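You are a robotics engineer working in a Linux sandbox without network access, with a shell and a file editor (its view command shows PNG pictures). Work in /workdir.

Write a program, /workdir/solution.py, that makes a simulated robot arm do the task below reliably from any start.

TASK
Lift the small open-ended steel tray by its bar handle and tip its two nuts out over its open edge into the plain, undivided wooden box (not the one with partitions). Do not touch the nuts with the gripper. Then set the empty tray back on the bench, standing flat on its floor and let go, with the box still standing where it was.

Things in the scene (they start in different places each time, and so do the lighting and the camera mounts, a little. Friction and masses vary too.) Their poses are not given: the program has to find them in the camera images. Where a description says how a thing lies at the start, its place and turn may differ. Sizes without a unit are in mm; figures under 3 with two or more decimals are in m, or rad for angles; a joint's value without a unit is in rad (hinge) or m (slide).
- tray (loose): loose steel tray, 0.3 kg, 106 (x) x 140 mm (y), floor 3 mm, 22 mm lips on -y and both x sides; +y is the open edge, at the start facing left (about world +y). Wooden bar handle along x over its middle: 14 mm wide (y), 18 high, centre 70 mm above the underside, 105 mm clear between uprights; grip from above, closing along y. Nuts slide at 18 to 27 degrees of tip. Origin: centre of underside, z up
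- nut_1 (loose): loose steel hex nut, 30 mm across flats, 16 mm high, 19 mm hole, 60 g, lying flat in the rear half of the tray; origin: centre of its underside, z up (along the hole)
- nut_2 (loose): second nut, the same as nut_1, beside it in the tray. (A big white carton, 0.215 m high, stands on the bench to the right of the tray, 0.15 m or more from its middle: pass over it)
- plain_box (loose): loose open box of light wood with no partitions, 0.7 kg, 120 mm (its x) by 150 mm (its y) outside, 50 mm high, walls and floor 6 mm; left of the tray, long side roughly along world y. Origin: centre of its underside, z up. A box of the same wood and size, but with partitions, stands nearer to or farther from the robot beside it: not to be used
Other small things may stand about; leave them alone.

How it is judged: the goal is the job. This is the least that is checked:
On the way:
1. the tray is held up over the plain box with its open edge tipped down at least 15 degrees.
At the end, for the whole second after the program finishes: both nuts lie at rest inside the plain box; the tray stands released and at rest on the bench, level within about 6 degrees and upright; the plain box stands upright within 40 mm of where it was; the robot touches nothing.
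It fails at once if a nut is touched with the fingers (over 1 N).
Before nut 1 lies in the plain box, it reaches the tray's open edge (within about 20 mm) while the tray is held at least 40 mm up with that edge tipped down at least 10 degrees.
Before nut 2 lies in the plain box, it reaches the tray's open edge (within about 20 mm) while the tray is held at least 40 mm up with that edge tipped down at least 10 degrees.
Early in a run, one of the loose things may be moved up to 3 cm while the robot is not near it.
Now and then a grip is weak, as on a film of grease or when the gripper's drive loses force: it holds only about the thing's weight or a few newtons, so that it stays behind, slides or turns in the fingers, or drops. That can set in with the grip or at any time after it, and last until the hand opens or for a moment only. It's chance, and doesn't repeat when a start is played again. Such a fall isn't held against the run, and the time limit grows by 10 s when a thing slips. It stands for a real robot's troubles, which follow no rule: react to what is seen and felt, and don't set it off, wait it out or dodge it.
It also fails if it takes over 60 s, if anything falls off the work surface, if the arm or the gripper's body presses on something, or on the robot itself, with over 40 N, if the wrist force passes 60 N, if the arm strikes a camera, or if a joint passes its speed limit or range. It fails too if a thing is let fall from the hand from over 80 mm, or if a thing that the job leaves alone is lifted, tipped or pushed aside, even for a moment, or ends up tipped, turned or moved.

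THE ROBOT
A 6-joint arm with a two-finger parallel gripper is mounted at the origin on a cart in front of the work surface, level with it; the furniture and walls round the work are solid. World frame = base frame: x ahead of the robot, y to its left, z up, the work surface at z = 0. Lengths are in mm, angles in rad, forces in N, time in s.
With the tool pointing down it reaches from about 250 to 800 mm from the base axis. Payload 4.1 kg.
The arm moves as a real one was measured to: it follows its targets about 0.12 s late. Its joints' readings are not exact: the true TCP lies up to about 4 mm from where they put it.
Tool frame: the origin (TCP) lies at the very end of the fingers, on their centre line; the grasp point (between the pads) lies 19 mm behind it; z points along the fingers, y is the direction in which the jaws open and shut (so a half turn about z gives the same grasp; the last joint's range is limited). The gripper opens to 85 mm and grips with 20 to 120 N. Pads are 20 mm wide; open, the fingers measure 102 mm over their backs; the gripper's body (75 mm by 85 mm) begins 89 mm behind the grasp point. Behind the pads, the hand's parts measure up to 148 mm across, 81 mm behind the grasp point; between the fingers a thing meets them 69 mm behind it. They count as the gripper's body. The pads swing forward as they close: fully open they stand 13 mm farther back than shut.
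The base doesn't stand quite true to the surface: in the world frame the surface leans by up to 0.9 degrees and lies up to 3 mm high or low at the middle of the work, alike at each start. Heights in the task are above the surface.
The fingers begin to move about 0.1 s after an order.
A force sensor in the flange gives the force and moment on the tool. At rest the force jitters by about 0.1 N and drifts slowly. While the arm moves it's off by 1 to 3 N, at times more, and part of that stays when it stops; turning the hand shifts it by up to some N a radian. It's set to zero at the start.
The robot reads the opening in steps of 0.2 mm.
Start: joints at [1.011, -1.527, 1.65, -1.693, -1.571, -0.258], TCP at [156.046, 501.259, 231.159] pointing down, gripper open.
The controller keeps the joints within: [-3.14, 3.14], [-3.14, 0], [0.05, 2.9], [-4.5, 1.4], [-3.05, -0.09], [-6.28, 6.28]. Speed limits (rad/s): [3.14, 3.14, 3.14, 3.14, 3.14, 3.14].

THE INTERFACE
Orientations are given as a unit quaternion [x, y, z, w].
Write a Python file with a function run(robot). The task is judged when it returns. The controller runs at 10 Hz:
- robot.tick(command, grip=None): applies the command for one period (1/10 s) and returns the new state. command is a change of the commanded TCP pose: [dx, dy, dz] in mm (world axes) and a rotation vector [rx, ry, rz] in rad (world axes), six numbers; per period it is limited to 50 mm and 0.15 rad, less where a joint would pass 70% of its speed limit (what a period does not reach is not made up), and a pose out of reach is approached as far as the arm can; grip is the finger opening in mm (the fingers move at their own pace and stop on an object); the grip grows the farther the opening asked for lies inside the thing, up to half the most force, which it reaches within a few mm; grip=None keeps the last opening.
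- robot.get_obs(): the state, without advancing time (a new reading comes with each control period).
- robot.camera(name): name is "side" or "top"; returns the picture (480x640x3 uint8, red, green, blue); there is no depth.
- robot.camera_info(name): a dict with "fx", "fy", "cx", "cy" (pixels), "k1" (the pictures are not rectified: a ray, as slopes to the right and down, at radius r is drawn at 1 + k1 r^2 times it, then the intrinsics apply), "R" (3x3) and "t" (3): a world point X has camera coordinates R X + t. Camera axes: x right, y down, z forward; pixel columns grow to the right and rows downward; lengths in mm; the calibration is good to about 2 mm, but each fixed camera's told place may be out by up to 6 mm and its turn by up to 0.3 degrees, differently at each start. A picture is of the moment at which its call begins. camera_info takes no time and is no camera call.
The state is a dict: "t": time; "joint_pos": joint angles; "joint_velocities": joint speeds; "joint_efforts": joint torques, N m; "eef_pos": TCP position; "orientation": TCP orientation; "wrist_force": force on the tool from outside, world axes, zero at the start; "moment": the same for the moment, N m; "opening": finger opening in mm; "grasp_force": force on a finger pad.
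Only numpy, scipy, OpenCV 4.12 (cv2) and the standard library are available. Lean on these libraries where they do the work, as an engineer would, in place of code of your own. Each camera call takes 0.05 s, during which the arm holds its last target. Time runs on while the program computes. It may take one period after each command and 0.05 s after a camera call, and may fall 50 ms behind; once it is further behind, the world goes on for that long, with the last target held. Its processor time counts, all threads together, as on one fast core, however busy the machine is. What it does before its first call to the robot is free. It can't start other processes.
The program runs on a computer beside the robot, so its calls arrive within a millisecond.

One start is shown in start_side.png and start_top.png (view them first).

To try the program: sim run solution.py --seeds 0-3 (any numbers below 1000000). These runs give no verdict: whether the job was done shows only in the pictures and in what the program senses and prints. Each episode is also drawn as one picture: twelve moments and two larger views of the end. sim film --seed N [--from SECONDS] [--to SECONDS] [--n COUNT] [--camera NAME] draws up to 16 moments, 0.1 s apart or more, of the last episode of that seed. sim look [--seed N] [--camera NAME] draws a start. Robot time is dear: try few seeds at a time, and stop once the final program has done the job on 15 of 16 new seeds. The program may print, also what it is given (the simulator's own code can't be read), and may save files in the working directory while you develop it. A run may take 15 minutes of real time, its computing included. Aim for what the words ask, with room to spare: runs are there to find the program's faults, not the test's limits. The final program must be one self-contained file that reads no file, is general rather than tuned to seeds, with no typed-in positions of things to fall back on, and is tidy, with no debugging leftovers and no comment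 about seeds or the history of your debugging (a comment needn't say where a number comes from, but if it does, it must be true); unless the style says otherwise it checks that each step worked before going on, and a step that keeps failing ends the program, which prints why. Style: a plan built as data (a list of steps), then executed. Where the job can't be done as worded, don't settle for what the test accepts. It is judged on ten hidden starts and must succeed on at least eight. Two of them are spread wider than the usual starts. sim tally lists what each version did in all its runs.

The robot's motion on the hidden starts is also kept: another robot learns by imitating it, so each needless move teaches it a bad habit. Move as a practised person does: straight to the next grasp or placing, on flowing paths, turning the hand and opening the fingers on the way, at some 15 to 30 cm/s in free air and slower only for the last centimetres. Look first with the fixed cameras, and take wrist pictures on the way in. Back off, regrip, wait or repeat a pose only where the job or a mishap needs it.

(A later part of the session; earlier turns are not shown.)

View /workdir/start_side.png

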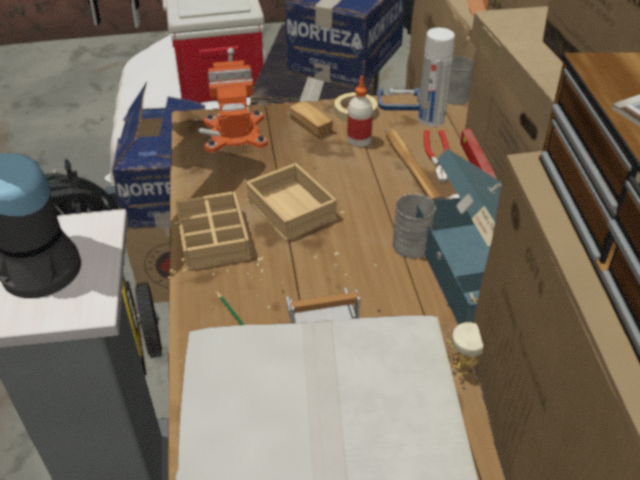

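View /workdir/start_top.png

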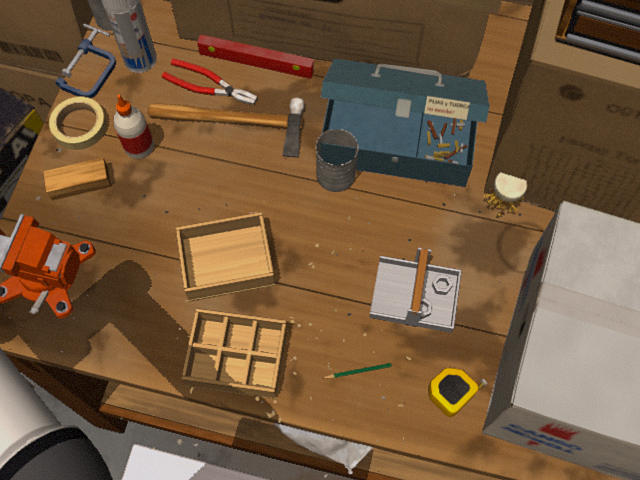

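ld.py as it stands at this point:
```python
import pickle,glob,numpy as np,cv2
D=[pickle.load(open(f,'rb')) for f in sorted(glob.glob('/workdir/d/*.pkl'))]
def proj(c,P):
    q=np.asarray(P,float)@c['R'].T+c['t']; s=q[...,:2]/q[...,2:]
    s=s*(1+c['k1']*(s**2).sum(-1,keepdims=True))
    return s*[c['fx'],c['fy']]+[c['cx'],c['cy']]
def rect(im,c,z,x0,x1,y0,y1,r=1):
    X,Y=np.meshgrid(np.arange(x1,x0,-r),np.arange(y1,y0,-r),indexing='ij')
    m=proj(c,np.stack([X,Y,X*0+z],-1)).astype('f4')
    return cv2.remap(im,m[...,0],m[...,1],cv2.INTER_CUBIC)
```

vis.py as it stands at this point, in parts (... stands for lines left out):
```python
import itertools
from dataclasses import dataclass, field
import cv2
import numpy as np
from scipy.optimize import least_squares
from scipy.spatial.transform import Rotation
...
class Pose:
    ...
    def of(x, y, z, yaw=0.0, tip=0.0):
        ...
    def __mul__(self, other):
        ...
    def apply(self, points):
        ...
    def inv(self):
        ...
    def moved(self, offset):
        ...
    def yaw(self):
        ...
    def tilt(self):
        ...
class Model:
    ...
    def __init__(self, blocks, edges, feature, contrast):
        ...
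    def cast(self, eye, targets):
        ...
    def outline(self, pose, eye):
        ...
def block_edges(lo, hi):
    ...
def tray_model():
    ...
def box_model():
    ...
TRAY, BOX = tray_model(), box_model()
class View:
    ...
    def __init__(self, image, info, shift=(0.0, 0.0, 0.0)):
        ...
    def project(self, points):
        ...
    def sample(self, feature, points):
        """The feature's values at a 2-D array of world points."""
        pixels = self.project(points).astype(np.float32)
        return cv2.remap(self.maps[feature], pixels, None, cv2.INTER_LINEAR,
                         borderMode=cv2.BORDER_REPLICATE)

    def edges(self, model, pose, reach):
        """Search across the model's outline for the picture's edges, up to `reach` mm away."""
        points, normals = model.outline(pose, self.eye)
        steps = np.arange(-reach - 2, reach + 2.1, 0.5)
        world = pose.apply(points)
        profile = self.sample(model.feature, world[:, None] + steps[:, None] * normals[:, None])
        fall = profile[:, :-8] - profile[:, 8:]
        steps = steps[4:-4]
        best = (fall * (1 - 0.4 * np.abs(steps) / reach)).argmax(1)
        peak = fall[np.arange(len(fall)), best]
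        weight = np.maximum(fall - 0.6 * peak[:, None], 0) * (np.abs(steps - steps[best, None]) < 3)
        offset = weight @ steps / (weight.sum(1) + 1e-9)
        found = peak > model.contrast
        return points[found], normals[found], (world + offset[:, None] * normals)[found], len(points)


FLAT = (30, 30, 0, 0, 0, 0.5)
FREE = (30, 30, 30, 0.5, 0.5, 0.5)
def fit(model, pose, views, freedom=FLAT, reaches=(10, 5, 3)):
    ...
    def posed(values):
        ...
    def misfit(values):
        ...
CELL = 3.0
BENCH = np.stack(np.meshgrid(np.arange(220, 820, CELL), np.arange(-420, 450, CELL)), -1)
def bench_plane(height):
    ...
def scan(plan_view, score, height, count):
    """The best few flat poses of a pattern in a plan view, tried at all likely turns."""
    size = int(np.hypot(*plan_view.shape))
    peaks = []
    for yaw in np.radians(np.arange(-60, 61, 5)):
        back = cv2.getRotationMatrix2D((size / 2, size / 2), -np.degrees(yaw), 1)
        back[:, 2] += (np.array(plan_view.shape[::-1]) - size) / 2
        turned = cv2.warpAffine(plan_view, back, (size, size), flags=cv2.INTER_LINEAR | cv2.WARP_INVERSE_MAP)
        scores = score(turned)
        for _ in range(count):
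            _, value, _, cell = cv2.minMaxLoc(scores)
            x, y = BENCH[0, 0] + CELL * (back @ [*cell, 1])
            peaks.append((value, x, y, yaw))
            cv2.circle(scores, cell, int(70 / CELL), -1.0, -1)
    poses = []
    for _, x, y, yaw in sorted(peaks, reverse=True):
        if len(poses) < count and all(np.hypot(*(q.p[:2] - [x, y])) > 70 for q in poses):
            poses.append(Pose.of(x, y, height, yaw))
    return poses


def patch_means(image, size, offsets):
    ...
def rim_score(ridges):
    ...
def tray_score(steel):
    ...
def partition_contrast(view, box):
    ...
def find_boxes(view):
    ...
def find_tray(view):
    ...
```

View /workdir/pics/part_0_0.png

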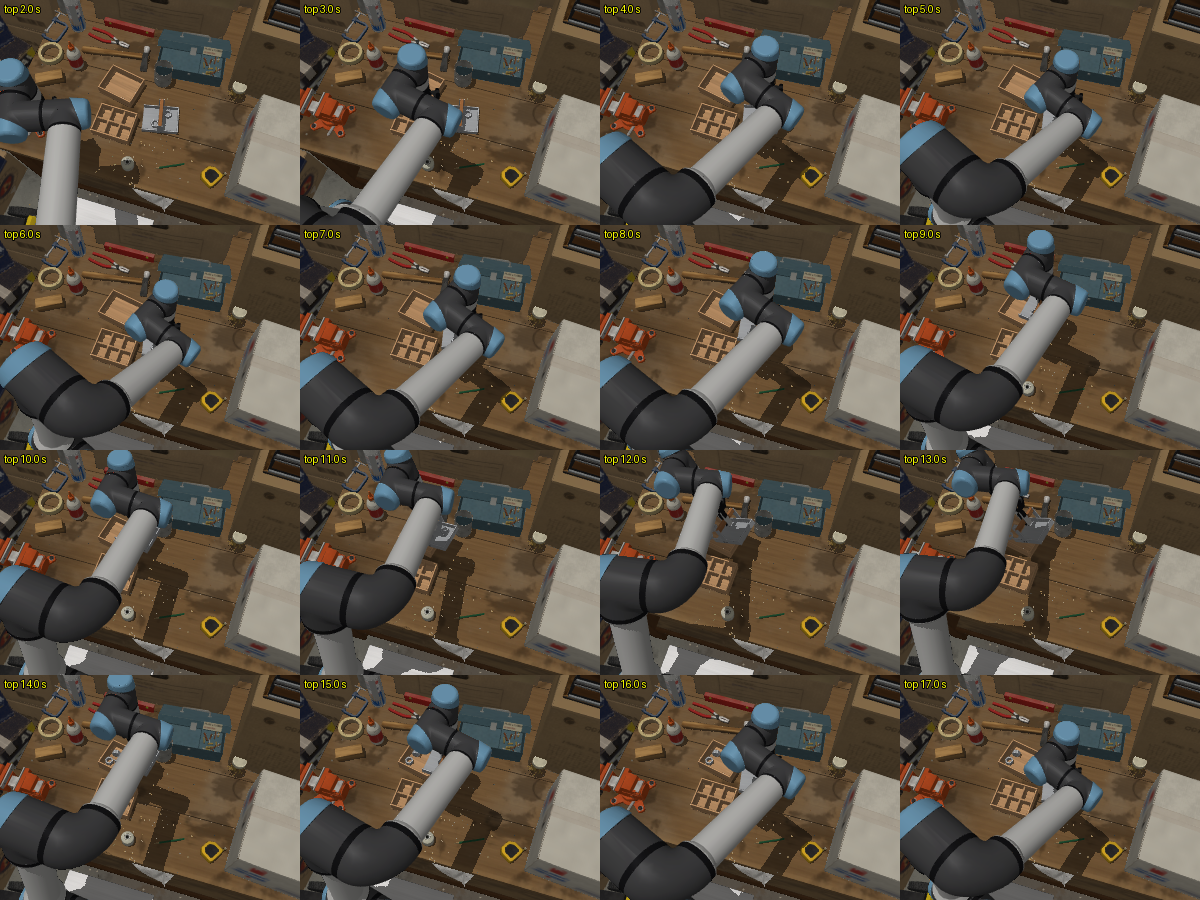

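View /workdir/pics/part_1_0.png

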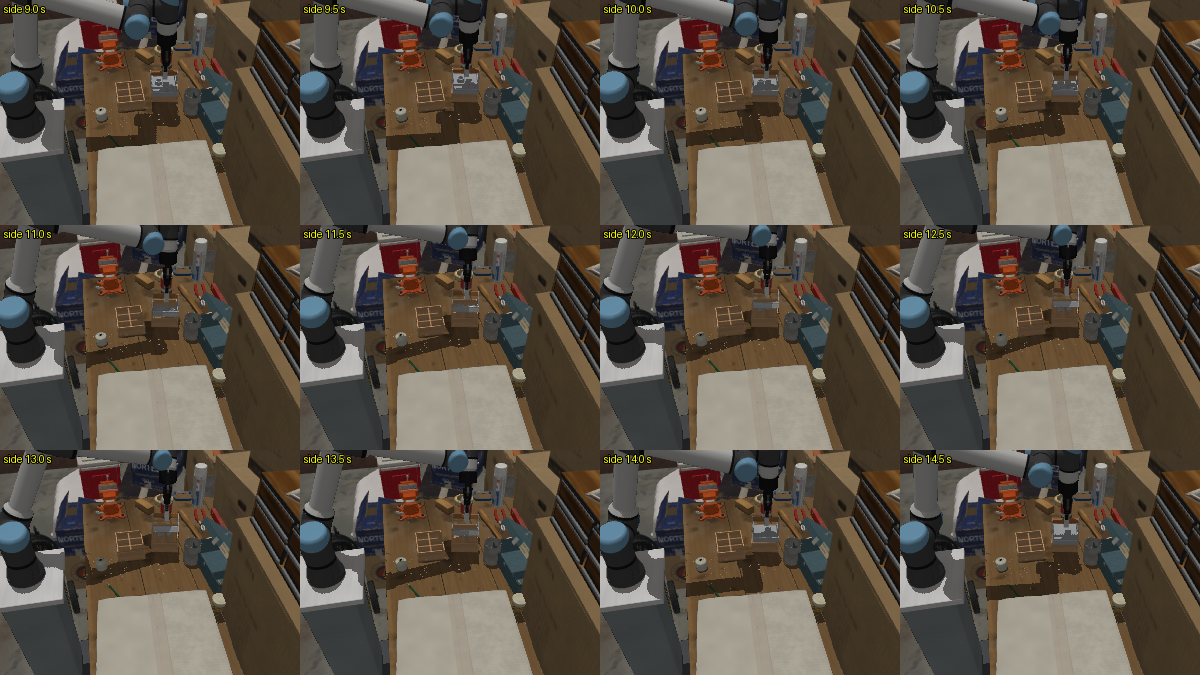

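```bash
cd /workdir; cat > solution.py <<'E'
"""Tip the two nuts from the steel tray into the plain wooden box, then put the tray back.

Things are found by fitting block models to edges in the two fixed cameras. The job is the
list of steps in PLAN; a step that goes wrong raises a Fault, and RECOVERY lists the steps
that mend it. Units: mm, rad, N, s.
"""
import itertools
from collections import Counter, deque
from dataclasses import dataclass
from typing import Callable

import cv2
import numpy as np
from scipy.optimize import least_squares
from scipy.spatial.transform import Rotation

cv2.setNumThreads(1)

PERIOD = 0.1
FAST, CARRY, VERTICAL, CREEP = 280, 240, 150, 12     # speeds, mm/s
TURN_RATE, POUR_RATE = 0.8, 0.33                     # rad/s
OPEN, LOOSE, SHUT = 75, 40, 0                        # finger openings
LOW_CARRY, HIGH_CARRY = 80, 135                      # tray's height over boxes, over taller things
POUR_HEIGHT = 66                                     # open edge's height; the box's rim is at 50
SAFE_TIP, FULL_TIP = np.radians([9, 38])             # the nuts stay put; the nuts have left
FIRM_GRIP, TOUCH_FORCE, BUMP_FORCE = 30, 5, 28
MAX_FAULTS = 3                                       # of one step, before giving up


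class Fault(Exception):
    """A step did not work."""


class Missed(Fault):
    """The tray is not in the hand, and no longer known to be where it was."""


class Slipping(Fault):
    """The tray is still between the fingers, but not held well."""


class NutsLeft(Fault):
    """The box does not show both nuts."""


# ---------------------------------------------------------------- geometry

@dataclass(frozen=True)
class Pose:
    p: np.ndarray
    r: Rotation

    @staticmethod
    def of(x, y, z, yaw=0.0, tip=0.0, roll=0.0):
        """Turned by `yaw` about the vertical, +y side down by `tip`, +x side down by `roll`."""
        return Pose(np.array([x, y, z], float), Rotation.from_euler("ZXY", [yaw, -tip, roll]))

    def __mul__(self, other):
        return Pose(self.apply(other.p), self.r * other.r)

    def apply(self, points):
        return self.r.apply(points) + self.p

    def inv(self):
        return Pose(-self.r.inv().apply(self.p), self.r.inv())

    def raised(self, height):
        return Pose(self.p + [0, 0, height], self.r)

    def flat(self, height=0.0):
        return Pose.of(*self.p[:2], height, self.yaw)

    def gap(self, other):
        """Horizontal distance to another pose."""
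        return np.hypot(*(self.p - other.p)[:2])

    @property
    def vector(self):
        """The arguments of Pose.of."""
        return np.r_[self.p, self.r.as_euler("ZXY") * [1, -1, 1]]

    @property
    def yaw(self):
        return self.vector[3]

    @property
    def tilt(self):
        return np.arccos(np.clip(self.r.as_matrix()[2, 2], -1, 1))


def between(a, b, count):
    return [Pose.of(*v) for v in np.linspace(a.vector, b.vector, count)]


def grid(half_x, half_y, height=0.0, count=15):
    """Points spread over a level rectangle."""
    x, y = np.meshgrid(np.linspace(-half_x, half_x, count), np.linspace(-half_y, half_y, count))
    return np.c_[x.ravel(), y.ravel(), np.full(x.size, height)]


def corners(lo, hi):
    return np.array(list(itertools.product(*zip(lo, hi))), float)


def block_edges(lo, hi):
    return [(a, b) for a, b in itertools.combinations(corners(lo, hi), 2)
            if np.count_nonzero(a - b) == 1]


class Model:
    """A thing made of blocks (low corner, high corner, marked).

    The marked blocks exceed their surroundings by `contrast` in the picture's `feature`.
    """

    def __init__(self, blocks, edges, feature, contrast):
        self.lo, self.hi, self.marked = map(np.array, zip(*blocks))
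        self.feature, self.contrast = feature, contrast
        points, directions = [], []
        for a, b in edges:
            length = np.linalg.norm(b - a)
            n = int(length // 7)
            points += [a + (b - a) * (i + 0.5) / n for i in range(n)]
            directions += [(b - a) / length] * n
        self.points, self.directions = np.array(points), np.array(directions)

    def cast(self, eye, targets):
        """For rays through `targets`: is the first block hit marked, and how far beyond is it?"""
        rays = targets - eye
        a = (self.lo[:, None] - eye) / (rays + 1e-9)
        b = (self.hi[:, None] - eye) / (rays + 1e-9)
        enter, leave = np.minimum(a, b).max(2), np.maximum(a, b).min(2)
        enter[enter > leave] = np.inf
        depth = enter.min(0)
        marked = np.isfinite(depth) & self.marked[enter.argmin(0)]
        return marked, (depth - 1) * np.linalg.norm(rays, axis=1)

    def outline(self, pose, eye):
        """Visible points on the marked blocks' border, and their outward normals in world axes."""
        eye = pose.inv().apply(eye)
        normals = np.cross(self.directions, self.points - eye)
        normals /= np.linalg.norm(normals, axis=1, keepdims=True)
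        ahead, behind = (self.cast(eye, self.points + s * normals) for s in (0.7, -0.7))
        keep = (ahead[0] != behind[0]) & (np.minimum(ahead[1], behind[1]) > -6)
        normals[ahead[0]] *= -1
        return self.points[keep], pose.r.apply(normals[keep])


def tray_model():
    """Floor, lips, uprights and bar, as they show in the pictures (steel spreads by about 1 mm)."""
    steel = [((-54, -71, 0), (54, 71, 3)), ((-54, -71, 0), (54, -68, 24)),
             ((-54, -71, 0), (-51, 71, 24)), ((51, -71, 0), (54, 71, 24)),
             ((-54.5, -12, 0), (-52.5, 12, 82)), ((52.5, -12, 0), (54.5, 12, 82))]
    blocks = [(*b, True) for b in steel] + [((-52.5, -6, 61), (52.5, 6, 79), False)]
    return Model(blocks, [e for b in blocks for e in block_edges(*b[:2])], "grey", 0.4)


def box_model():
    """The top face of the rim."""
    rim = [((-60, -75, 49.9), (60, -69, 50)), ((-60, 69, 49.9), (60, 75, 50)),
           ((-60, -75, 49.9), (-54, 75, 50)), ((54, -75, 49.9), (60, 75, 50))]
    edges = [e for b in rim for e in block_edges(*b) if e[0][2] == e[1][2] == 50]
    return Model([(*b, True) for b in rim], edges, "bright", 0.1)


TRAY, BOX = tray_model(), box_model()
GRASP = Pose.of(0, 0, 48)           # the hand in the tray's frame: the bar lies mid-pad
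OPEN_EDGE = Pose.of(0, 70, 0)       # in the tray's frame
TRAY_FLOOR = grid(53, 70)
TRAY_ROOM = grid(53 + 15, 70 + 15)


# ---------------------------------------------------------------- vision

CELL = 3.0
REACHABLE = np.dstack(np.meshgrid(np.arange(220, 820, CELL), np.arange(-420, 450, CELL)))

# How far a fit may move a pose along and about its own axes; 0 holds that axis.
ON_BENCH = (30, 30, 0, 0, 0, 0.5)
IN_FINGERS = (30, 0, 30, 0, 0.5, 0)
ANYHOW = (30, 30, 30, 0.5, 0.5, 0.5)


def plane(height):
    return np.dstack([REACHABLE, np.full(REACHABLE.shape[:2], height)])


class View:
    """One picture with its calibration; `shift` is how far off that camera sees things."""

    def __init__(self, image, info, shift):
        self.info, self.rot = info, np.asarray(info["R"])
        self.eye = -self.rot.T @ info["t"] - shift
        red, green, blue = cv2.split(image.astype(np.float32))
        self.maps = {"warmth": (red - blue) / (red + blue + 1), "bright": np.log(red + green + 20)}
        wood = float(np.percentile(self.sample("warmth", plane(0)[::6, ::6]), 70))
        lit = np.clip((green - 30) / 15, 0, 1)
        self.maps["grey"] = np.clip(1.5 - 2 * self.maps["warmth"] / wood, 0, 1) * lit

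    def project(self, points):
        local = (points - self.eye) @ self.rot.T
        slope = local[..., :2] / local[..., 2:]
        slope *= 1 + self.info["k1"] * (slope ** 2).sum(-1, keepdims=True)
        return slope * [self.info["fx"], self.info["fy"]] + [self.info["cx"], self.info["cy"]]

    def sample(self, feature, points):
        """The feature's values at a 2-D array of world points."""
        pixels = self.project(points).astype(np.float32)
        return cv2.remap(self.maps[feature], pixels, None, cv2.INTER_LINEAR,
                         borderMode=cv2.BORDER_REPLICATE)

    def edges(self, model, pose, reach):
        """Search across the model's outline for the picture's edges, up to `reach` mm away."""
        points, normals = model.outline(pose, self.eye)
        world = pose.apply(points)
        steps = np.arange(-reach - 2, reach + 2.1, 0.5)
        profile = self.sample(model.feature, world[:, None] + steps[:, None] * normals[:, None])
        fall, steps = profile[:, :-8] - profile[:, 8:], steps[4:-4]
        best = (fall * (1 - 0.4 * np.abs(steps) / reach)).argmax(1)
        peak = fall[np.arange(len(fall)), best]
        weight = np.maximum(fall - 0.6 * peak[:, None], 0) * (np.abs(steps - steps[best, None]) < 3)
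        offset = weight @ steps / (weight.sum(1) + 1e-9)
        found = peak > model.contrast
        seen = world + offset[:, None] * normals
        return points[found], normals[found], seen[found], len(points)


def fit(model, start, views, freedom=ON_BENCH, reaches=(12, 6, 3)):
    """Pull a pose onto the pictures' edges. Returns it and the share of the outline matched."""
    freedom = np.array(freedom, float)
    free = freedom > 0

    def posed(values):
        step = np.zeros(6)
        step[free] = values * freedom[free]
        return start * Pose(step[:3], Rotation.from_rotvec(step[3:]))

    def misfit(values):
        return np.r_[((posed(values).apply(points) - seen) * normals).sum(1), values]

    values = np.zeros(free.sum())
    for reach in reaches:
        *matches, totals = zip(*(view.edges(model, posed(values), reach) for view in views))
        points, normals, seen = map(np.concatenate, matches)
        if len(points) < 15:
            return start, 0.0
        values = least_squares(misfit, values, loss="cauchy", f_scale=reach / 3,
                               ftol=1e-2, max_nfev=6).x
    return posed(values), np.sum(np.abs(misfit(values)[:len(points)]) < 1.5) / sum(totals)


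def best_fit(model, starts, views, freedom=ON_BENCH, enough=0.7, **options):
    """Fit from one start after another until a fit is good enough; return the best."""
    best = (starts[0], 0.0)
    for start in starts:
        best = max(best, fit(model, start, views, freedom, **options), key=lambda f: f[1])
        if best[1] >= enough:
            break
    return best


def track(model, pose, view):
    """Where a thing on the bench is now, if it has shifted a few cm; `pose` if it is hidden."""
    ring = [Pose.of(22 * np.cos(a), 22 * np.sin(a), 0) for a in np.arange(6) * np.pi / 3]
    found, match = best_fit(model, [pose] + [pose * step for step in ring], [view], enough=0.6)
    shifted = found.gap(pose) > 5 or abs(found.yaw - pose.yaw) > 0.05
    return found if match > 0.5 and shifted else pose


def scan(plan_view, score, count):
    """The best few flat poses of a pattern in a plan view, tried at all likely turns."""
    size = int(np.hypot(*plan_view.shape))
    peaks = []
    for degrees in range(-70, 71, 5):
        back = cv2.getRotationMatrix2D((size / 2, size / 2), -degrees, 1)
        back[:, 2] += (np.array(plan_view.shape[::-1]) - size) / 2
        scores = score(cv2.warpAffine(plan_view, back, (size, size),
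                                      flags=cv2.INTER_LINEAR | cv2.WARP_INVERSE_MAP))
        for _ in range(count):
            _, value, _, cell = cv2.minMaxLoc(scores)
            peaks.append((value, *(REACHABLE[0, 0] + CELL * (back @ [*cell, 1])), degrees))
            cv2.circle(scores, cell, int(70 / CELL), -1.0, -1)
    poses = []
    for _, x, y, degrees in sorted(peaks, reverse=True):
        pose = Pose.of(x, y, 0, np.radians(degrees))
        if len(poses) < count and all(pose.gap(other) > 70 for other in poses):
            poses.append(pose)
    return poses


def patch_means(image, size, offsets):
    """Means of a plan view over a patch of `size` mm, taken at each of the (x, y) offsets."""
    mean = cv2.blur(image, tuple(int(s / CELL) | 1 for s in size))
    return [np.roll(mean, (-round(y / CELL), -round(x / CELL)), (0, 1)) for x, y in offsets]


def rim_score(ridges):
    sides = (patch_means(ridges, (3, 140), [(-57, 0), (57, 0)])
             + patch_means(ridges, (110, 3), [(0, -72), (0, 72)]))
    return np.minimum.reduce(sides) + np.mean(sides, 0)


def tray_score(grey):
    inside = patch_means(grey, (100, 50), [(0, -42), (0, 42)])
    around = (patch_means(grey, (15, 130), [(-72, 0), (72, 0)])
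              + patch_means(grey, (100, 15), [(0, -86), (0, 86)]))
    return np.minimum(*inside) - np.mean(around, 0)


def partition_contrast(view, box):
    """How much brighter the box is along the lines where partitions would be than beside them."""
    x, y, z = np.eye(3)
    along = np.linspace(-1, 1, 30)[:, None, None]
    across = np.array([-7.0, 0.0, 7.0])[:, None]
    lines = [60 * along * y + across * x] + [45 * along * x + (across + s) * y for s in (-23, 23)]
    points = box.apply(np.concatenate(lines).reshape(-1, 3) + 48 * z)
    values = view.sample("bright", points.reshape(-1, 3, 3))
    return np.mean(values[:, 1] - values[:, [0, 2]].mean(1))


def find_boxes(top):
    """The wooden boxes, the plain one first."""
    ridges = cv2.morphologyEx(top.sample("bright", plane(50)), cv2.MORPH_TOPHAT, np.ones((5, 5)))
    ridges = np.minimum(ridges, 0.35) * (1 - top.sample("grey", plane(50)))
    fits = [fit(BOX, pose, [top], reaches=(5, 3)) for pose in scan(ridges, rim_score, 3)]
    boxes = [pose for pose, match in sorted(fits, key=lambda f: -f[1])[:2] if match > 0.55]
    boxes.sort(key=lambda box: partition_contrast(top, box))
    if not boxes or partition_contrast(top, boxes[0]) > 0.12:
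        raise Fault("no plain box in sight")
    return boxes


def find_standing_tray(top):
    return best_fit(TRAY, scan(top.sample("grey", plane(12)), tray_score, 3), [top])


def find_fallen_tray(top, side, near):
    """The tray within a hand's breadth of `near`, flat on the bench or propped on something."""
    pose, match = find_standing_tray(top)
    if match > 0.8:
        return pose, match
    starts = []
    for height, tip, roll in itertools.product((25, 50), (0, -0.35, 0.35, -0.7, 0.7), (0, -0.4, 0.4)):
        nearby = np.linalg.norm(REACHABLE - near.p[:2], axis=2) < 150
        grey = top.sample("grey", plane(height + 12)) * nearby
        _, _, _, (i, j) = cv2.minMaxLoc(cv2.GaussianBlur(grey, (0, 0), 40 / CELL))
        starts.append(Pose.of(*REACHABLE[j, i], height, near.yaw, tip, roll))
    pose, _ = best_fit(TRAY, starts, [top, side], ANYHOW, enough=0.75, reaches=(25, 15, 8, 4))
    return fit(TRAY, pose, [top, side], ANYHOW, reaches=(6, 4, 3))


def clutter_map(top, side, tray, height):
    """Cells where both cameras see something other than wood at `height`, the tray aside."""
    points = plane(height)
    both = np.minimum(top.sample("grey", points), side.sample("grey", points)) > 0.5
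    outline = top.project(tray.apply(corners((-62, -79, 0), (62, 79, 85))))
    on_tray = np.zeros(top.maps["grey"].shape, np.float32)
    cv2.fillConvexPoly(on_tray, cv2.convexHull(outline.astype(np.int32)), 1)
    both &= cv2.remap(on_tray, top.project(points).astype(np.float32), None, cv2.INTER_NEAREST) == 0
    return cv2.morphologyEx(both.astype(np.uint8), cv2.MORPH_OPEN, np.ones((4, 4)))


def is_clear(clutter, trays):
    """Whether the tray, with some room round it, is off the clutter in all these poses."""
    points = np.concatenate([tray.apply(TRAY_ROOM)[:, :2] for tray in trays])
    i, j = np.clip((points - REACHABLE[0, 0]) / CELL, 0, np.array(clutter.shape[::-1]) - 1).T
    return not clutter[j.astype(int), i.astype(int)].any()


def steel_in_box(top, box):
    """The area of steel that shows inside the box, in mm^2, or None if the view is blocked."""
    box, match = fit(BOX, box, [top])
    grey = top.sample("grey", box.apply(grid(60, 75, 50, 76)).reshape(76, 76, 3)) > 0.5
    if match < 0.6 or grey.sum() - grey[1:-1, 1:-1].sum() > 5:
        return None
    return grey.mean() * 120 * 150


# ---------------------------------------------------------------- motion

class Arm:
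    """Moves the hand, whose frame is the tool's turned over so that z points up.

    A lead point runs along straight lines, and the arm is sent a moving average of it. That
    rounds the corners, so one move flows into the next until `settle` is called.
    """

    FLIP = Rotation.from_euler("x", np.pi)
    WINDOW = np.hanning(9)[1:-1] / np.hanning(9).sum()

    def __init__(self, robot):
        self.robot, self.obs = robot, robot.get_obs()
        self.fingers = None
        self.target = self.pose
        self.halt()

    @property
    def pose(self):
        rotation = Rotation.from_quat(self.obs["orientation"]) * self.FLIP
        return Pose(np.array(self.obs["eef_pos"]), rotation)

    @property
    def lead(self):
        return Pose.of(*self.trail[-1])

    def halt(self, pose=None):
        """Drop the rest of the move and hold `pose`, or else the last target."""
        size = len(self.WINDOW)
        self.trail = deque([(pose or self.target).vector] * size, maxlen=size)

    def tick(self, lead=None):
        self.trail.append(self.trail[-1] if lead is None else lead)
        target = Pose.of(*self.WINDOW @ np.array(self.trail))
        turn = (target.r * self.target.r.inv()).as_rotvec()
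        self.obs = self.robot.tick(np.r_[target.p - self.target.p, turn], self.fingers)
        self.target = target

    def move(self, goal, speed, watch=None, turn_rate=TURN_RATE):
        """Lead the hand to goal(), which may change on the way; call watch() every period."""
        while True:
            rest = goal().vector - self.trail[-1]
            periods = max(np.linalg.norm(rest[:3]) / speed,
                          np.linalg.norm(rest[3:]) / turn_rate) / PERIOD
            self.guarded_tick(self.trail[-1] + rest / max(round(periods), 1), watch)
            if round(periods) <= 1:
                return

    def settle(self, watch=None, extra=0):
        for _ in range(len(self.WINDOW) - 1 + extra):
            self.guarded_tick(None, watch)

    def guarded_tick(self, lead, watch):
        self.tick(lead)
        if np.linalg.norm(self.obs["wrist_force"]) > BUMP_FORCE:
            self.halt(self.pose.raised(3))
            self.tick()
            raise (Slipping if self.fingers == SHUT else Missed)("the hand met something")
        if watch:
            watch()

    def open_to(self, opening):
        """Open the fingers until they are well clear of the bar."""
        self.fingers = opening
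        for _ in range(15):
            self.tick()
            if self.obs["opening"] > LOOSE - 8:
                return
        raise Fault("the fingers do not open")


# ---------------------------------------------------------------- what is known of the job

class Job:
    def __init__(self, robot):
        self.robot, self.arm = robot, Arm(robot)
        self.shifts = {"top": np.zeros(3), "side": np.zeros(3)}
        self.tray = self.home = self.box = None
        self.other_boxes = []
        self.low_clutter = self.tall_clutter = None
        self.in_hand = GRASP.inv()  # the tray in the hand's frame
        self.height_bias = None     # of the side camera's view of the held tray
        self.may_have_slid = False
        self.poured = False
        self.pours = 0

    def look(self, camera):
        return View(self.robot.camera(camera), self.robot.camera_info(camera), self.shifts[camera])

    @property
    def held_tray(self):
        return self.arm.pose * self.in_hand

    def move_tray(self, goal, speed, watch, **options):
        self.arm.move(lambda: goal() * self.in_hand.inv(), speed, watch, **options)

    def grip_is_firm(self):
        return self.arm.obs["grasp_force"] > FIRM_GRIP

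    def feel_tray(self):
        """Raise if the tray has left the fingers; note if the grip is weak."""
        if self.arm.obs["opening"] < 6:
            self.tray = self.held_tray
            raise Missed("the tray slipped out of the fingers")
        self.may_have_slid |= not self.grip_is_firm()

    def feel_firm_grip(self):
        self.feel_tray()
        if not self.grip_is_firm():
            raise Slipping("the grip has gone weak")

    def see_held_tray(self, side):
        """Update how the tray hangs in the fingers, if the side camera can see it."""
        tray = self.held_tray
        starts = [tray, tray.raised(-16)] + [tray * Pose.of(-70 * a, 0, -8, roll=-a) for a in (-0.3, 0.3)]
        tray, match = best_fit(TRAY, starts, [side], IN_FINGERS, enough=0.5)
        if match < 0.4:
            return
        x, _, z, _, _, roll = (self.arm.pose.inv() * tray).vector
        if self.height_bias is None:
            self.height_bias = np.clip(z + GRASP.p[2], -7, 7)
        self.in_hand = Pose.of(x, 0, z - self.height_bias, roll=roll if abs(roll) > 0.04 else 0)
        self.may_have_slid = not self.grip_is_firm()

    def carry_height(self, *trays):
        swept = [t for a, b in zip(trays, trays[1:]) for t in between(a, b, 8)]
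        return LOW_CARRY if is_clear(self.tall_clutter, swept) else HIGH_CARRY

    def is_free_spot(self, tray):
        room = tray.apply(TRAY_ROOM)
        on_box = any((np.abs(box.inv().apply(room)[:, :2]) < [60, 75]).all(1).any()
                     for box in [self.box] + self.other_boxes)
        return not on_box and is_clear(self.low_clutter, [tray])

    def pouring_edge(self):
        """Where to hold the open edge: along the box, unless a tall thing is in the tray's way."""
        for turn in np.radians([0, -10, 10, -20, 20, -30, 30]):
            edge = self.box * Pose.of(0, 10, POUR_HEIGHT, turn) * Pose.of(0, -15, 0)
            if is_clear(self.tall_clutter, [edge * OPEN_EDGE.inv()]):
                return edge
        return self.box * Pose.of(0, -15, HIGH_CARRY - 25)

    def pouring_pose(self, tip):
        return self.pouring_edge() * Pose.of(0, 0, 0, tip=tip) * OPEN_EDGE.inv()

    def tray_stands(self):
        return self.tray.tilt < np.radians(4) and abs(self.tray.p[2]) < 10


def at_distances(job, goal, distances, action):
    """A watcher that calls `action` as the hand comes within each distance of goal()."""
    waiting = list(distances)

    def watch():
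        gap = job.arm.pose.gap(goal())
        if any(gap < d for d in waiting):
            waiting[:] = [d for d in waiting if gap >= d]
            action()
    return watch


# ---------------------------------------------------------------- steps

def survey(job):
    """Find everything, and split the two cameras' disagreement about the box between them."""
    pictures = {name: (job.robot.camera(name), job.robot.camera_info(name)) for name in job.shifts}
    top, side = (View(*pictures[name], 0) for name in ("top", "side"))
    boxes = find_boxes(top)
    tray, match = find_standing_tray(top)
    if match < 0.55:
        raise Fault("no tray in sight")
    starts = [boxes[0] * Pose.of(0, y, 0) for y in (0, -12, 12)]
    box_from_side, match = best_fit(BOX, starts, [side], enough=0.6, reaches=(16, 10, 5, 3))
    if match > 0.45:
        disagreement = box_from_side.p - boxes[0].p
        job.shifts["top"] = -disagreement * [0.5, 0.3, 0]
        job.shifts["side"] = job.shifts["top"] + disagreement
    job.tray, job.box, *job.other_boxes = (Pose(pose.p - job.shifts["top"], pose.r)
                                           for pose in [tray] + boxes)
    top, side = (View(*pictures[name], job.shifts[name]) for name in ("top", "side"))
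    job.low_clutter, job.tall_clutter = (clutter_map(top, side, job.tray, z) for z in (10, 65))


def reach(job):
    """Bring the open hand round the bar, looking on the way in case the tray has been moved."""
    def follow(camera):
        if job.tray_stands():
            job.tray = track(TRAY, job.tray, job.look(camera))

    def above():
        return job.tray * GRASP.raised(80)

    job.arm.fingers = OPEN
    job.arm.move(above, FAST, at_distances(job, above, (380, 220), lambda: follow("top")))
    follow("side")
    job.arm.move(lambda: job.tray * GRASP.raised(10), VERTICAL)


def grip(job):
    """Close on the bar, and meanwhile look whether the box has been moved."""
    arm = job.arm
    arm.move(lambda: job.tray * GRASP, VERTICAL / 2)
    for _ in range(4):
        arm.guarded_tick(None, None)
    arm.fingers = SHUT
    job.in_hand, job.height_bias, job.may_have_slid = GRASP.inv(), None, False
    if job.home is None:
        job.home = job.tray
    for period in range(15):
        arm.tick()
        if period == 3:
            job.box = track(BOX, job.box, job.look("top"))
        job.feel_tray()
        if job.grip_is_firm() and arm.obs["opening"] < 17:
            job.may_have_slid = False
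            return
    if arm.obs["opening"] > 17:
        raise Missed("the fingers closed on something thicker than the bar")
    raise Slipping("the grip is weak")


def lift(job):
    """Straight up, until the tray's lowest corner clears what it has to pass over."""
    start = job.arm.lead * job.in_hand
    goal = job.home if job.poured else job.pouring_pose(0)
    rise = job.carry_height(start, goal) - start.apply(TRAY_FLOOR)[:, 2].min()
    job.move_tray(lambda: start.raised(max(rise, 25)), VERTICAL, job.feel_firm_grip)


def carry(job):
    """To the box, checking on the way where the box is and how the tray hangs."""
    def check():
        side = job.look("side")
        job.see_held_tray(side)
        job.box = track(BOX, job.box, side)

    def watch():
        job.feel_firm_grip()
        glance()

    def arrival():
        tray = job.pouring_pose(SAFE_TIP)
        return tray.raised(max(height - tray.p[2], 0))

    start = job.arm.lead * job.in_hand
    height = job.carry_height(start, job.pouring_pose(0))
    glance = at_distances(job, arrival, (0.9 * start.gap(arrival()),), check)
    job.move_tray(arrival, CARRY, watch)
    job.move_tray(lambda: job.pouring_pose(1.2 * SAFE_TIP), VERTICAL, watch)


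def pour(job):
    """Tip the tray about its open edge, slowly enough for the nuts to leave at a walking pace."""
    job.see_held_tray(job.look("side"))
    for tip in np.linspace(1.2 * SAFE_TIP, FULL_TIP, 4)[1:]:
        job.move_tray(lambda: job.pouring_pose(tip), VERTICAL, job.feel_tray, turn_rate=POUR_RATE)
    job.arm.settle(job.feel_tray)
    if job.held_tray.tilt < FULL_TIP - 0.1:
        raise Fault("the arm did not tip the tray far enough")
    job.poured = True
    job.pours += 1


def bring_back(job):
    """Level the tray on the way to where it stood, and look at the tray and into the box."""
    def watch():
        job.feel_tray()
        glance()

    start = job.arm.lead * job.in_hand
    height = job.carry_height(start, job.home)
    if height > start.p[2]:
        job.move_tray(lambda: start.raised(height - start.p[2]), VERTICAL, job.feel_tray)
    glance = at_distances(job, lambda: job.home, (0.6 * start.gap(job.home),),
                          lambda: job.see_held_tray(job.look("side")))
    level = between(start, job.home, 4)[1].flat(max(height, start.p[2] - 10))
    job.move_tray(lambda: level, CARRY, watch)
    job.move_tray(lambda: job.home.raised(height), CARRY, watch)


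def lower_onto(job, spot):
    """Lower the tray until the bench is felt to carry it, creeping where it may touch."""
    arm = job.arm
    forces = deque([arm.obs["wrist_force"][2]], maxlen=8)

    def touches():
        job.feel_tray()
        forces.append(arm.obs["wrist_force"][2])
        return forces[-1] - np.median(forces) > TOUCH_FORCE

    goal = spot * job.in_hand.inv()
    for _ in range(100):
        height = arm.lead.p[2] - goal.p[2]
        doubt = 25 if job.may_have_slid and job.grip_is_firm() else 4
        speed = np.clip((height - doubt) / PERIOD, CREEP, VERTICAL)
        arm.tick(goal.raised(height - speed * PERIOD).vector)
        if touches() or (arm.pose.p[2] < goal.p[2] and not job.grip_is_firm()):
            arm.halt(arm.pose)
            job.tray = spot
            return
        if arm.pose.p[2] < goal.p[2] - 15:
            break
    raise Fault("the tray did not meet the bench")


def set_down(job):
    lower_onto(job, job.home)


def set_down_nearby(job):
    """Put a badly held tray on the nearest free bench on the way home."""
    job.arm.halt()
    here = job.arm.lead * job.in_hand
    spot = next((s for s in between(here.flat(), job.home, 12) if job.is_free_spot(s)), job.home)
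    if here.p[2] > 55:
        height = max(here.p[2], job.carry_height(here, spot))
        if spot.gap(here) > 5:
            job.move_tray(lambda: here.raised(height - here.p[2]), VERTICAL, job.feel_tray)
            job.move_tray(lambda: spot.raised(height), CARRY, job.feel_tray)
    lower_onto(job, spot)


def let_go(job):
    job.arm.open_to(LOOSE + 10)


def withdraw(job):
    """Take the open hand back along its fingers, clear of the bar."""
    clear = job.arm.lead * Pose.of(0, 0, 80)
    job.arm.move(lambda: clear, VERTICAL)


def inspect(job):
    job.arm.settle()
    print("steel", steel_in_box(job.look("top"), job.box))


def stand_back(job):
    """Open the hand and take the arm up and to the left, out of both cameras' view of the tray."""
    arm = job.arm
    arm.halt()
    arm.open_to(OPEN)
    withdraw(job)
    bearing = np.arctan2(job.tray.p[1], job.tray.p[0]) + np.radians(42)
    aside = Pose.of(450 * np.cos(bearing), 450 * np.sin(bearing), 260, job.tray.yaw)
    arm.move(lambda: aside, FAST)
    arm.settle()


def find_again(job):
    top, side = job.look("top"), job.look("side")
    tray, match = find_fallen_tray(top, side, job.tray)
    if match < 0.45:
        raise Fault("the tray cannot be found again")
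    if tray.tilt > np.radians(55):
        raise Fault("the tray has fallen over")
    job.tray = tray
    job.box = track(BOX, job.box, top)


# ---------------------------------------------------------------- the plan

@dataclass(frozen=True)
class Step:
    action: Callable
    needed: Callable = lambda job: True


def to_pour(job):
    return not job.poured


def to_handle(job):
    """False once the emptied tray stands on the bench out of the hand."""
    return not (job.poured and job.arm.fingers != SHUT and job.tray_stands())


HANDLING = [
    Step(grip, to_handle),
    Step(lift, to_handle),
    Step(carry, to_pour),
    Step(pour, to_pour),
    Step(bring_back, to_handle),
    Step(set_down, to_handle),
    Step(let_go, to_handle),
    Step(withdraw, lambda job: job.arm.lead.p[2] < 100),
    Step(inspect),
]
PLAN = [Step(survey), Step(reach)] + HANDLING

# What replaces the rest of the plan after each kind of fault; after any other, the step is retried.
RECOVERY = {
    Slipping: [Step(set_down_nearby), Step(let_go)] + HANDLING,
    Missed: [Step(stand_back), Step(find_again), Step(reach, to_handle)] + HANDLING,
}


def run(robot):
    job, steps, faults = Job(robot), deque(PLAN), Counter()
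    while steps:
        step = steps.popleft()
        if not step.needed(job):
            continue
        name = step.action.__name__
        try:
            step.action(job)
        except Fault as fault:
            print(f"{job.arm.obs['t']:.1f} s, {name}: {fault}")
            faults[name] += 1
            if faults[name] >= MAX_FAULTS:
                print(f"Giving up: the step '{name}' keeps failing.")
                return
            steps = deque(RECOVERY.get(type(fault), [step, *steps]))
    print("Done.")
E
cat > mkdev.py <<'E'
# builds dev.py = solution.py + logging wrapper (+ optional injected drop)
import sys
inj=sys.argv[1] if len(sys.argv)>1 else 'None'
open('/workdir/dev.py','w').write(open('/workdir/solution.py').read()+'''
import time as _t, pickle as _p, os as _o
INJ=%s
_run=run; _S={'step':'','k':0}
_f=lambda p:'(%%.0f %%.0f %%.1f | %%.1f %%.1f %%.1f)'%%(*p.p,*np.degrees(p.vector[3:]))
_bf=best_fit
def best_fit(m,starts,views,*a,**k):
    t=_t.process_time();r=_bf(m,starts,views,*a,**k)
    print('   fit t=%%.1f'%%_S['r'].get_obs()['t'],_S['step'],_S.get('cam'),'TRAY' if m is TRAY else 'BOX',_f(starts[0]),'->',_f(r[0]),'q%%.2f %%dms'%%(r[1],1000*(_t.process_time()-t)));return r
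def _w(st):
    a=st.action
    def g(job):
        _S['step']=a.__name__;_S['k']=0;_S['job']=job
        _S['seq'].append('%%s@%%.1f'%%(a.__name__,job.arm.obs['t']))
        a(job)
    g.__name__=a.__name__
    return Step(g,st.needed)
PLAN=[_w(s) for s in PLAN];RECOVERY={k:[_w(s) for s in v] for k,v in RECOVERY.items()}
class _R:
    def __init__(s,r): s.r=r;s.L=[];s.pics=[];s.inj=None;s.drop=0
    def __getattr__(s,n): return getattr(s.r,n)
    def camera(s,n):
        o=s.r.get_obs();im=s.r.camera(n);_S['cam']=n;s.pics.append((n,_S['step'],o,im));return im
    def tick(s,c,g=None):
        _S['k']+=1
        if s.inj and s.inj[:2]==(_S['step'],_S['k']): s.drop=s.inj[3]; s.op=s.inj[2]; s.inj=None; print('INJECT',_f(_S['job'].held_tray))
        if s.drop>0 and g==0: s.drop-=1; g=s.op
        else: s.drop=0
        o=s.r.tick(c,g);s.L.append((_S['step'],o));return o
def run(robot):
    r=_R(robot);_S['r']=robot;_S['seq']=[]
    if INJ:
        n=int(open('/workdir/cnt').read());open('/workdir/cnt','w').write(str(n+1));r.inj=INJ[n%%len(INJ)];print('inj',r.inj)
    try: _run(r)
    finally:
        j=_S['job'];print(' '.join(_S['seq']),'end',robot.get_obs()['t'],'bias',j.height_bias,'inhand',_f(j.in_hand))
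        r.camera('top');r.camera('side')
        name='/workdir/logs/%%d.pkl'%%_t.time_ns();print(name)
        _p.dump(dict(L=r.L,pics=[(a,b,c,cv2.imencode('.png',d)[1]) for a,b,c,d in r.pics[-30:]],info={n:robot.camera_info(n) for n in('top','side')},shifts=j.shifts,box=j.box.vector,home=j.home.vector),open(name,'wb'))
'''%inj)
E
mkdir -p logs; cat > tv2.py <<'E'
from ld import D
from solution import *
import time
class R:
    def __init__(s,d):s.d=d
    def get_obs(s):return s.d['obs']
    def camera(s,n):return s.d[n]
    def camera_info(s,n):return s.d[n+'_info']
out=[]
for i,d in enumerate(D):
    j=Job(R(d));t=time.process_time();survey(j);t=time.process_time()-t
    top=j.look('top')
    e=j.pouring_edge()
    print(i,'%.2f'%t,j.tray.vector[:4].round(2),j.box.vector[:4].round(2),j.shifts['side'].round(1),'q%.2f'%fit(TRAY,j.tray,[top])[1],j.carry_height(j.tray,j.pouring_pose(0)),round(np.degrees(e.yaw-j.box.yaw)),e.p[2],j.is_free_spot(j.tray),steel_in_box(top,j.box))
    g=np.dstack([top.sample('bright',plane(0))*40-100]*3).clip(0,255).astype('u1');g[...,2][j.tall_clutter>0]=255;g[...,0][j.low_clutter>0]=255
    out.append(cv2.resize(g.transpose(1,0,2)[::-1,::-1],None,fx=1.5,fy=1.5))
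cv2.imwrite('o.png',np.vstack([np.hstack(out[k:k+4]) for k in (0,4,8,12)]))
E
OMP_NUM_THREADS=1 python3 tv2.py
```

View /workdir/o.png

```text
0 0.17 [ 5.2231e+02 -7.9260e+01  0.0000e+00  1.9000e-01] [ 6.1524e+02  1.1044e+02  0.0000e+00 -2.1000e-01] [-4.8  1.4  0. ] q0.97 80 0 66.0 True 0.0
1 0.16 [ 5.8635e+02 -1.3148e+02  0.0000e+00  2.2000e-01] [ 4.4549e+02  1.8267e+02  0.0000e+00 -3.9000e-01] [ 3.7 -9.6  0. ] q0.92 80 0 66.0 True 0.0
2 0.14 [ 6.0544e+02 -2.0044e+02  0.0000e+00 -1.2000e-01] [ 5.1956e+02  8.4950e+01  0.0000e+00 -3.1000e-01] [-1.8  3.8  0. ] q0.94 80 0 66.00000000000001 True 0.0
3 0.14 [ 5.2554e+02 -2.3637e+02  0.0000e+00 -2.7000e-01] [4.7330e+02 1.0892e+02 0.0000e+00 2.7000e-01] [ 1.3 -2.4  0. ] q0.94 80 0 66.0 True 0.0
4 0.15 [ 5.0036e+02 -1.9636e+02  0.0000e+00 -4.0000e-02] [5.5425e+02 6.4660e+01 0.0000e+00 1.7000e-01] [-0.7  5.2  0. ] q0.90 80 0 66.00000000000001 True 0.0
5 0.13 [ 4.7786e+02 -8.2130e+01  0.0000e+00 -4.1000e-01] [3.8294e+02 2.0704e+02 0.0000e+00 2.3000e-01] [ 0.7 -2.1  0. ] q0.94 80 0 66.0 True 0.0
6 0.15 [ 5.5106e+02 -2.8629e+02  0.0000e+00  6.0000e-02] [5.1182e+02 9.6330e+01 0.0000e+00 1.9000e-01] [2.5 4.1 0. ] q0.92 80 0 66.0 True 0.0
7 0.15 [ 5.5263e+02 -1.5505e+02  0.0000e+00  1.0000e-01] [4.6760e+02 1.4703e+02 0.0000e+00 1.0000e-02] [-2.7 -0.7  0. ] q0.94 80 0 66.00000000000001 True 0.0
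8 0.14 [ 6.0958e+02 -2.0063e+02  0.0000e+00  4.6000e-01] [ 5.2688e+02  7.5870e+01  0.0000e+00 -3.3000e-01] [-7.4  1.1  0. ] q0.94 80 0 66.0 True 0.0
9 0.17 [ 5.0777e+02 -1.4608e+02  0.0000e+00  2.3000e-01] [4.1217e+02 1.3029e+02 0.0000e+00 1.0000e-02] [ 0.6 -5.9  0. ] q0.93 80 0 66.0 True 0.0
10 0.17 [ 5.5106e+02 -2.5137e+02  0.0000e+00 -3.0000e-01] [4.5990e+02 1.5926e+02 0.0000e+00 2.1000e-01] [-1.4  6.8  0. ] q0.93 80 0 66.0 True 0.0
11 0.17 [ 5.6412e+02 -2.6786e+02  0.0000e+00 -4.9000e-01] [4.2398e+02 3.5120e+01 0.0000e+00 8.0000e-02] [4.3 4.4 0. ] q0.95 80 0 66.00000000000001 True 0.0
12 0.16 [ 4.6947e+02 -2.0939e+02  0.0000e+00 -1.6000e-01] [ 5.7935e+02  1.6976e+02  0.0000e+00 -3.4000e-01] [-4.7 -1.2  0. ] q0.97 80 0 66.0 True 0.0
13 0.15 [ 5.9556e+02 -2.5809e+02  0.0000e+00 -1.6000e-01] [ 5.6112e+02 -3.1300e+00  0.0000e+00  1.6000e-01] [-4.6  0.5  0. ] q0.98 80 0 66.0 True 0.0
14 0.15 [ 5.1520e+02 -2.0434e+02  0.0000e+00 -1.5000e-01] [4.4322e+02 1.9855e+02 0.0000e+00 2.0000e-02] [ -0.  -10.8   0. ] q0.96 80 0 66.0 True 0.0
15 0.16 [ 5.0771e+02 -1.0038e+02  0.0000e+00  4.0000e-02] [ 4.1578e+02  1.4020e+02  0.0000e+00 -2.9000e-01] [-0.1 -4.5  0. ] q0.92 80 0 66.00000000000001 True 0.0
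16 0.18 [ 5.1190e+02 -1.2514e+02  0.0000e+00 -9.0000e-02] [518.22 212.05   0.     0.72] [ 1.6 -1.4  0. ] q0.88 80 0 66.0 True 3.116343490304709
17 0.16 [ 6.0005e+02 -1.8996e+02  0.0000e+00  1.5000e-01] [ 5.3708e+02  2.2787e+02  0.0000e+00 -2.4000e-01] [-0.  -7.8  0. ] q0.93 80 0 66.0 True 0.0
18 0.18 [ 5.4208e+02 -1.4423e+02  0.0000e+00 -3.9000e-01] [ 4.0809e+02  1.7257e+02  0.0000e+00 -3.5000e-01] [-1.4  2.9  0. ] q0.94 80 0 66.0 True 0.0
19 0.19 [ 536.03 -138.34    0.     -0.71] [444.57  73.75   0.    -0.5 ] [-0.5 -5.8  0. ] q0.91 80 0 66.0 True 0.0
```

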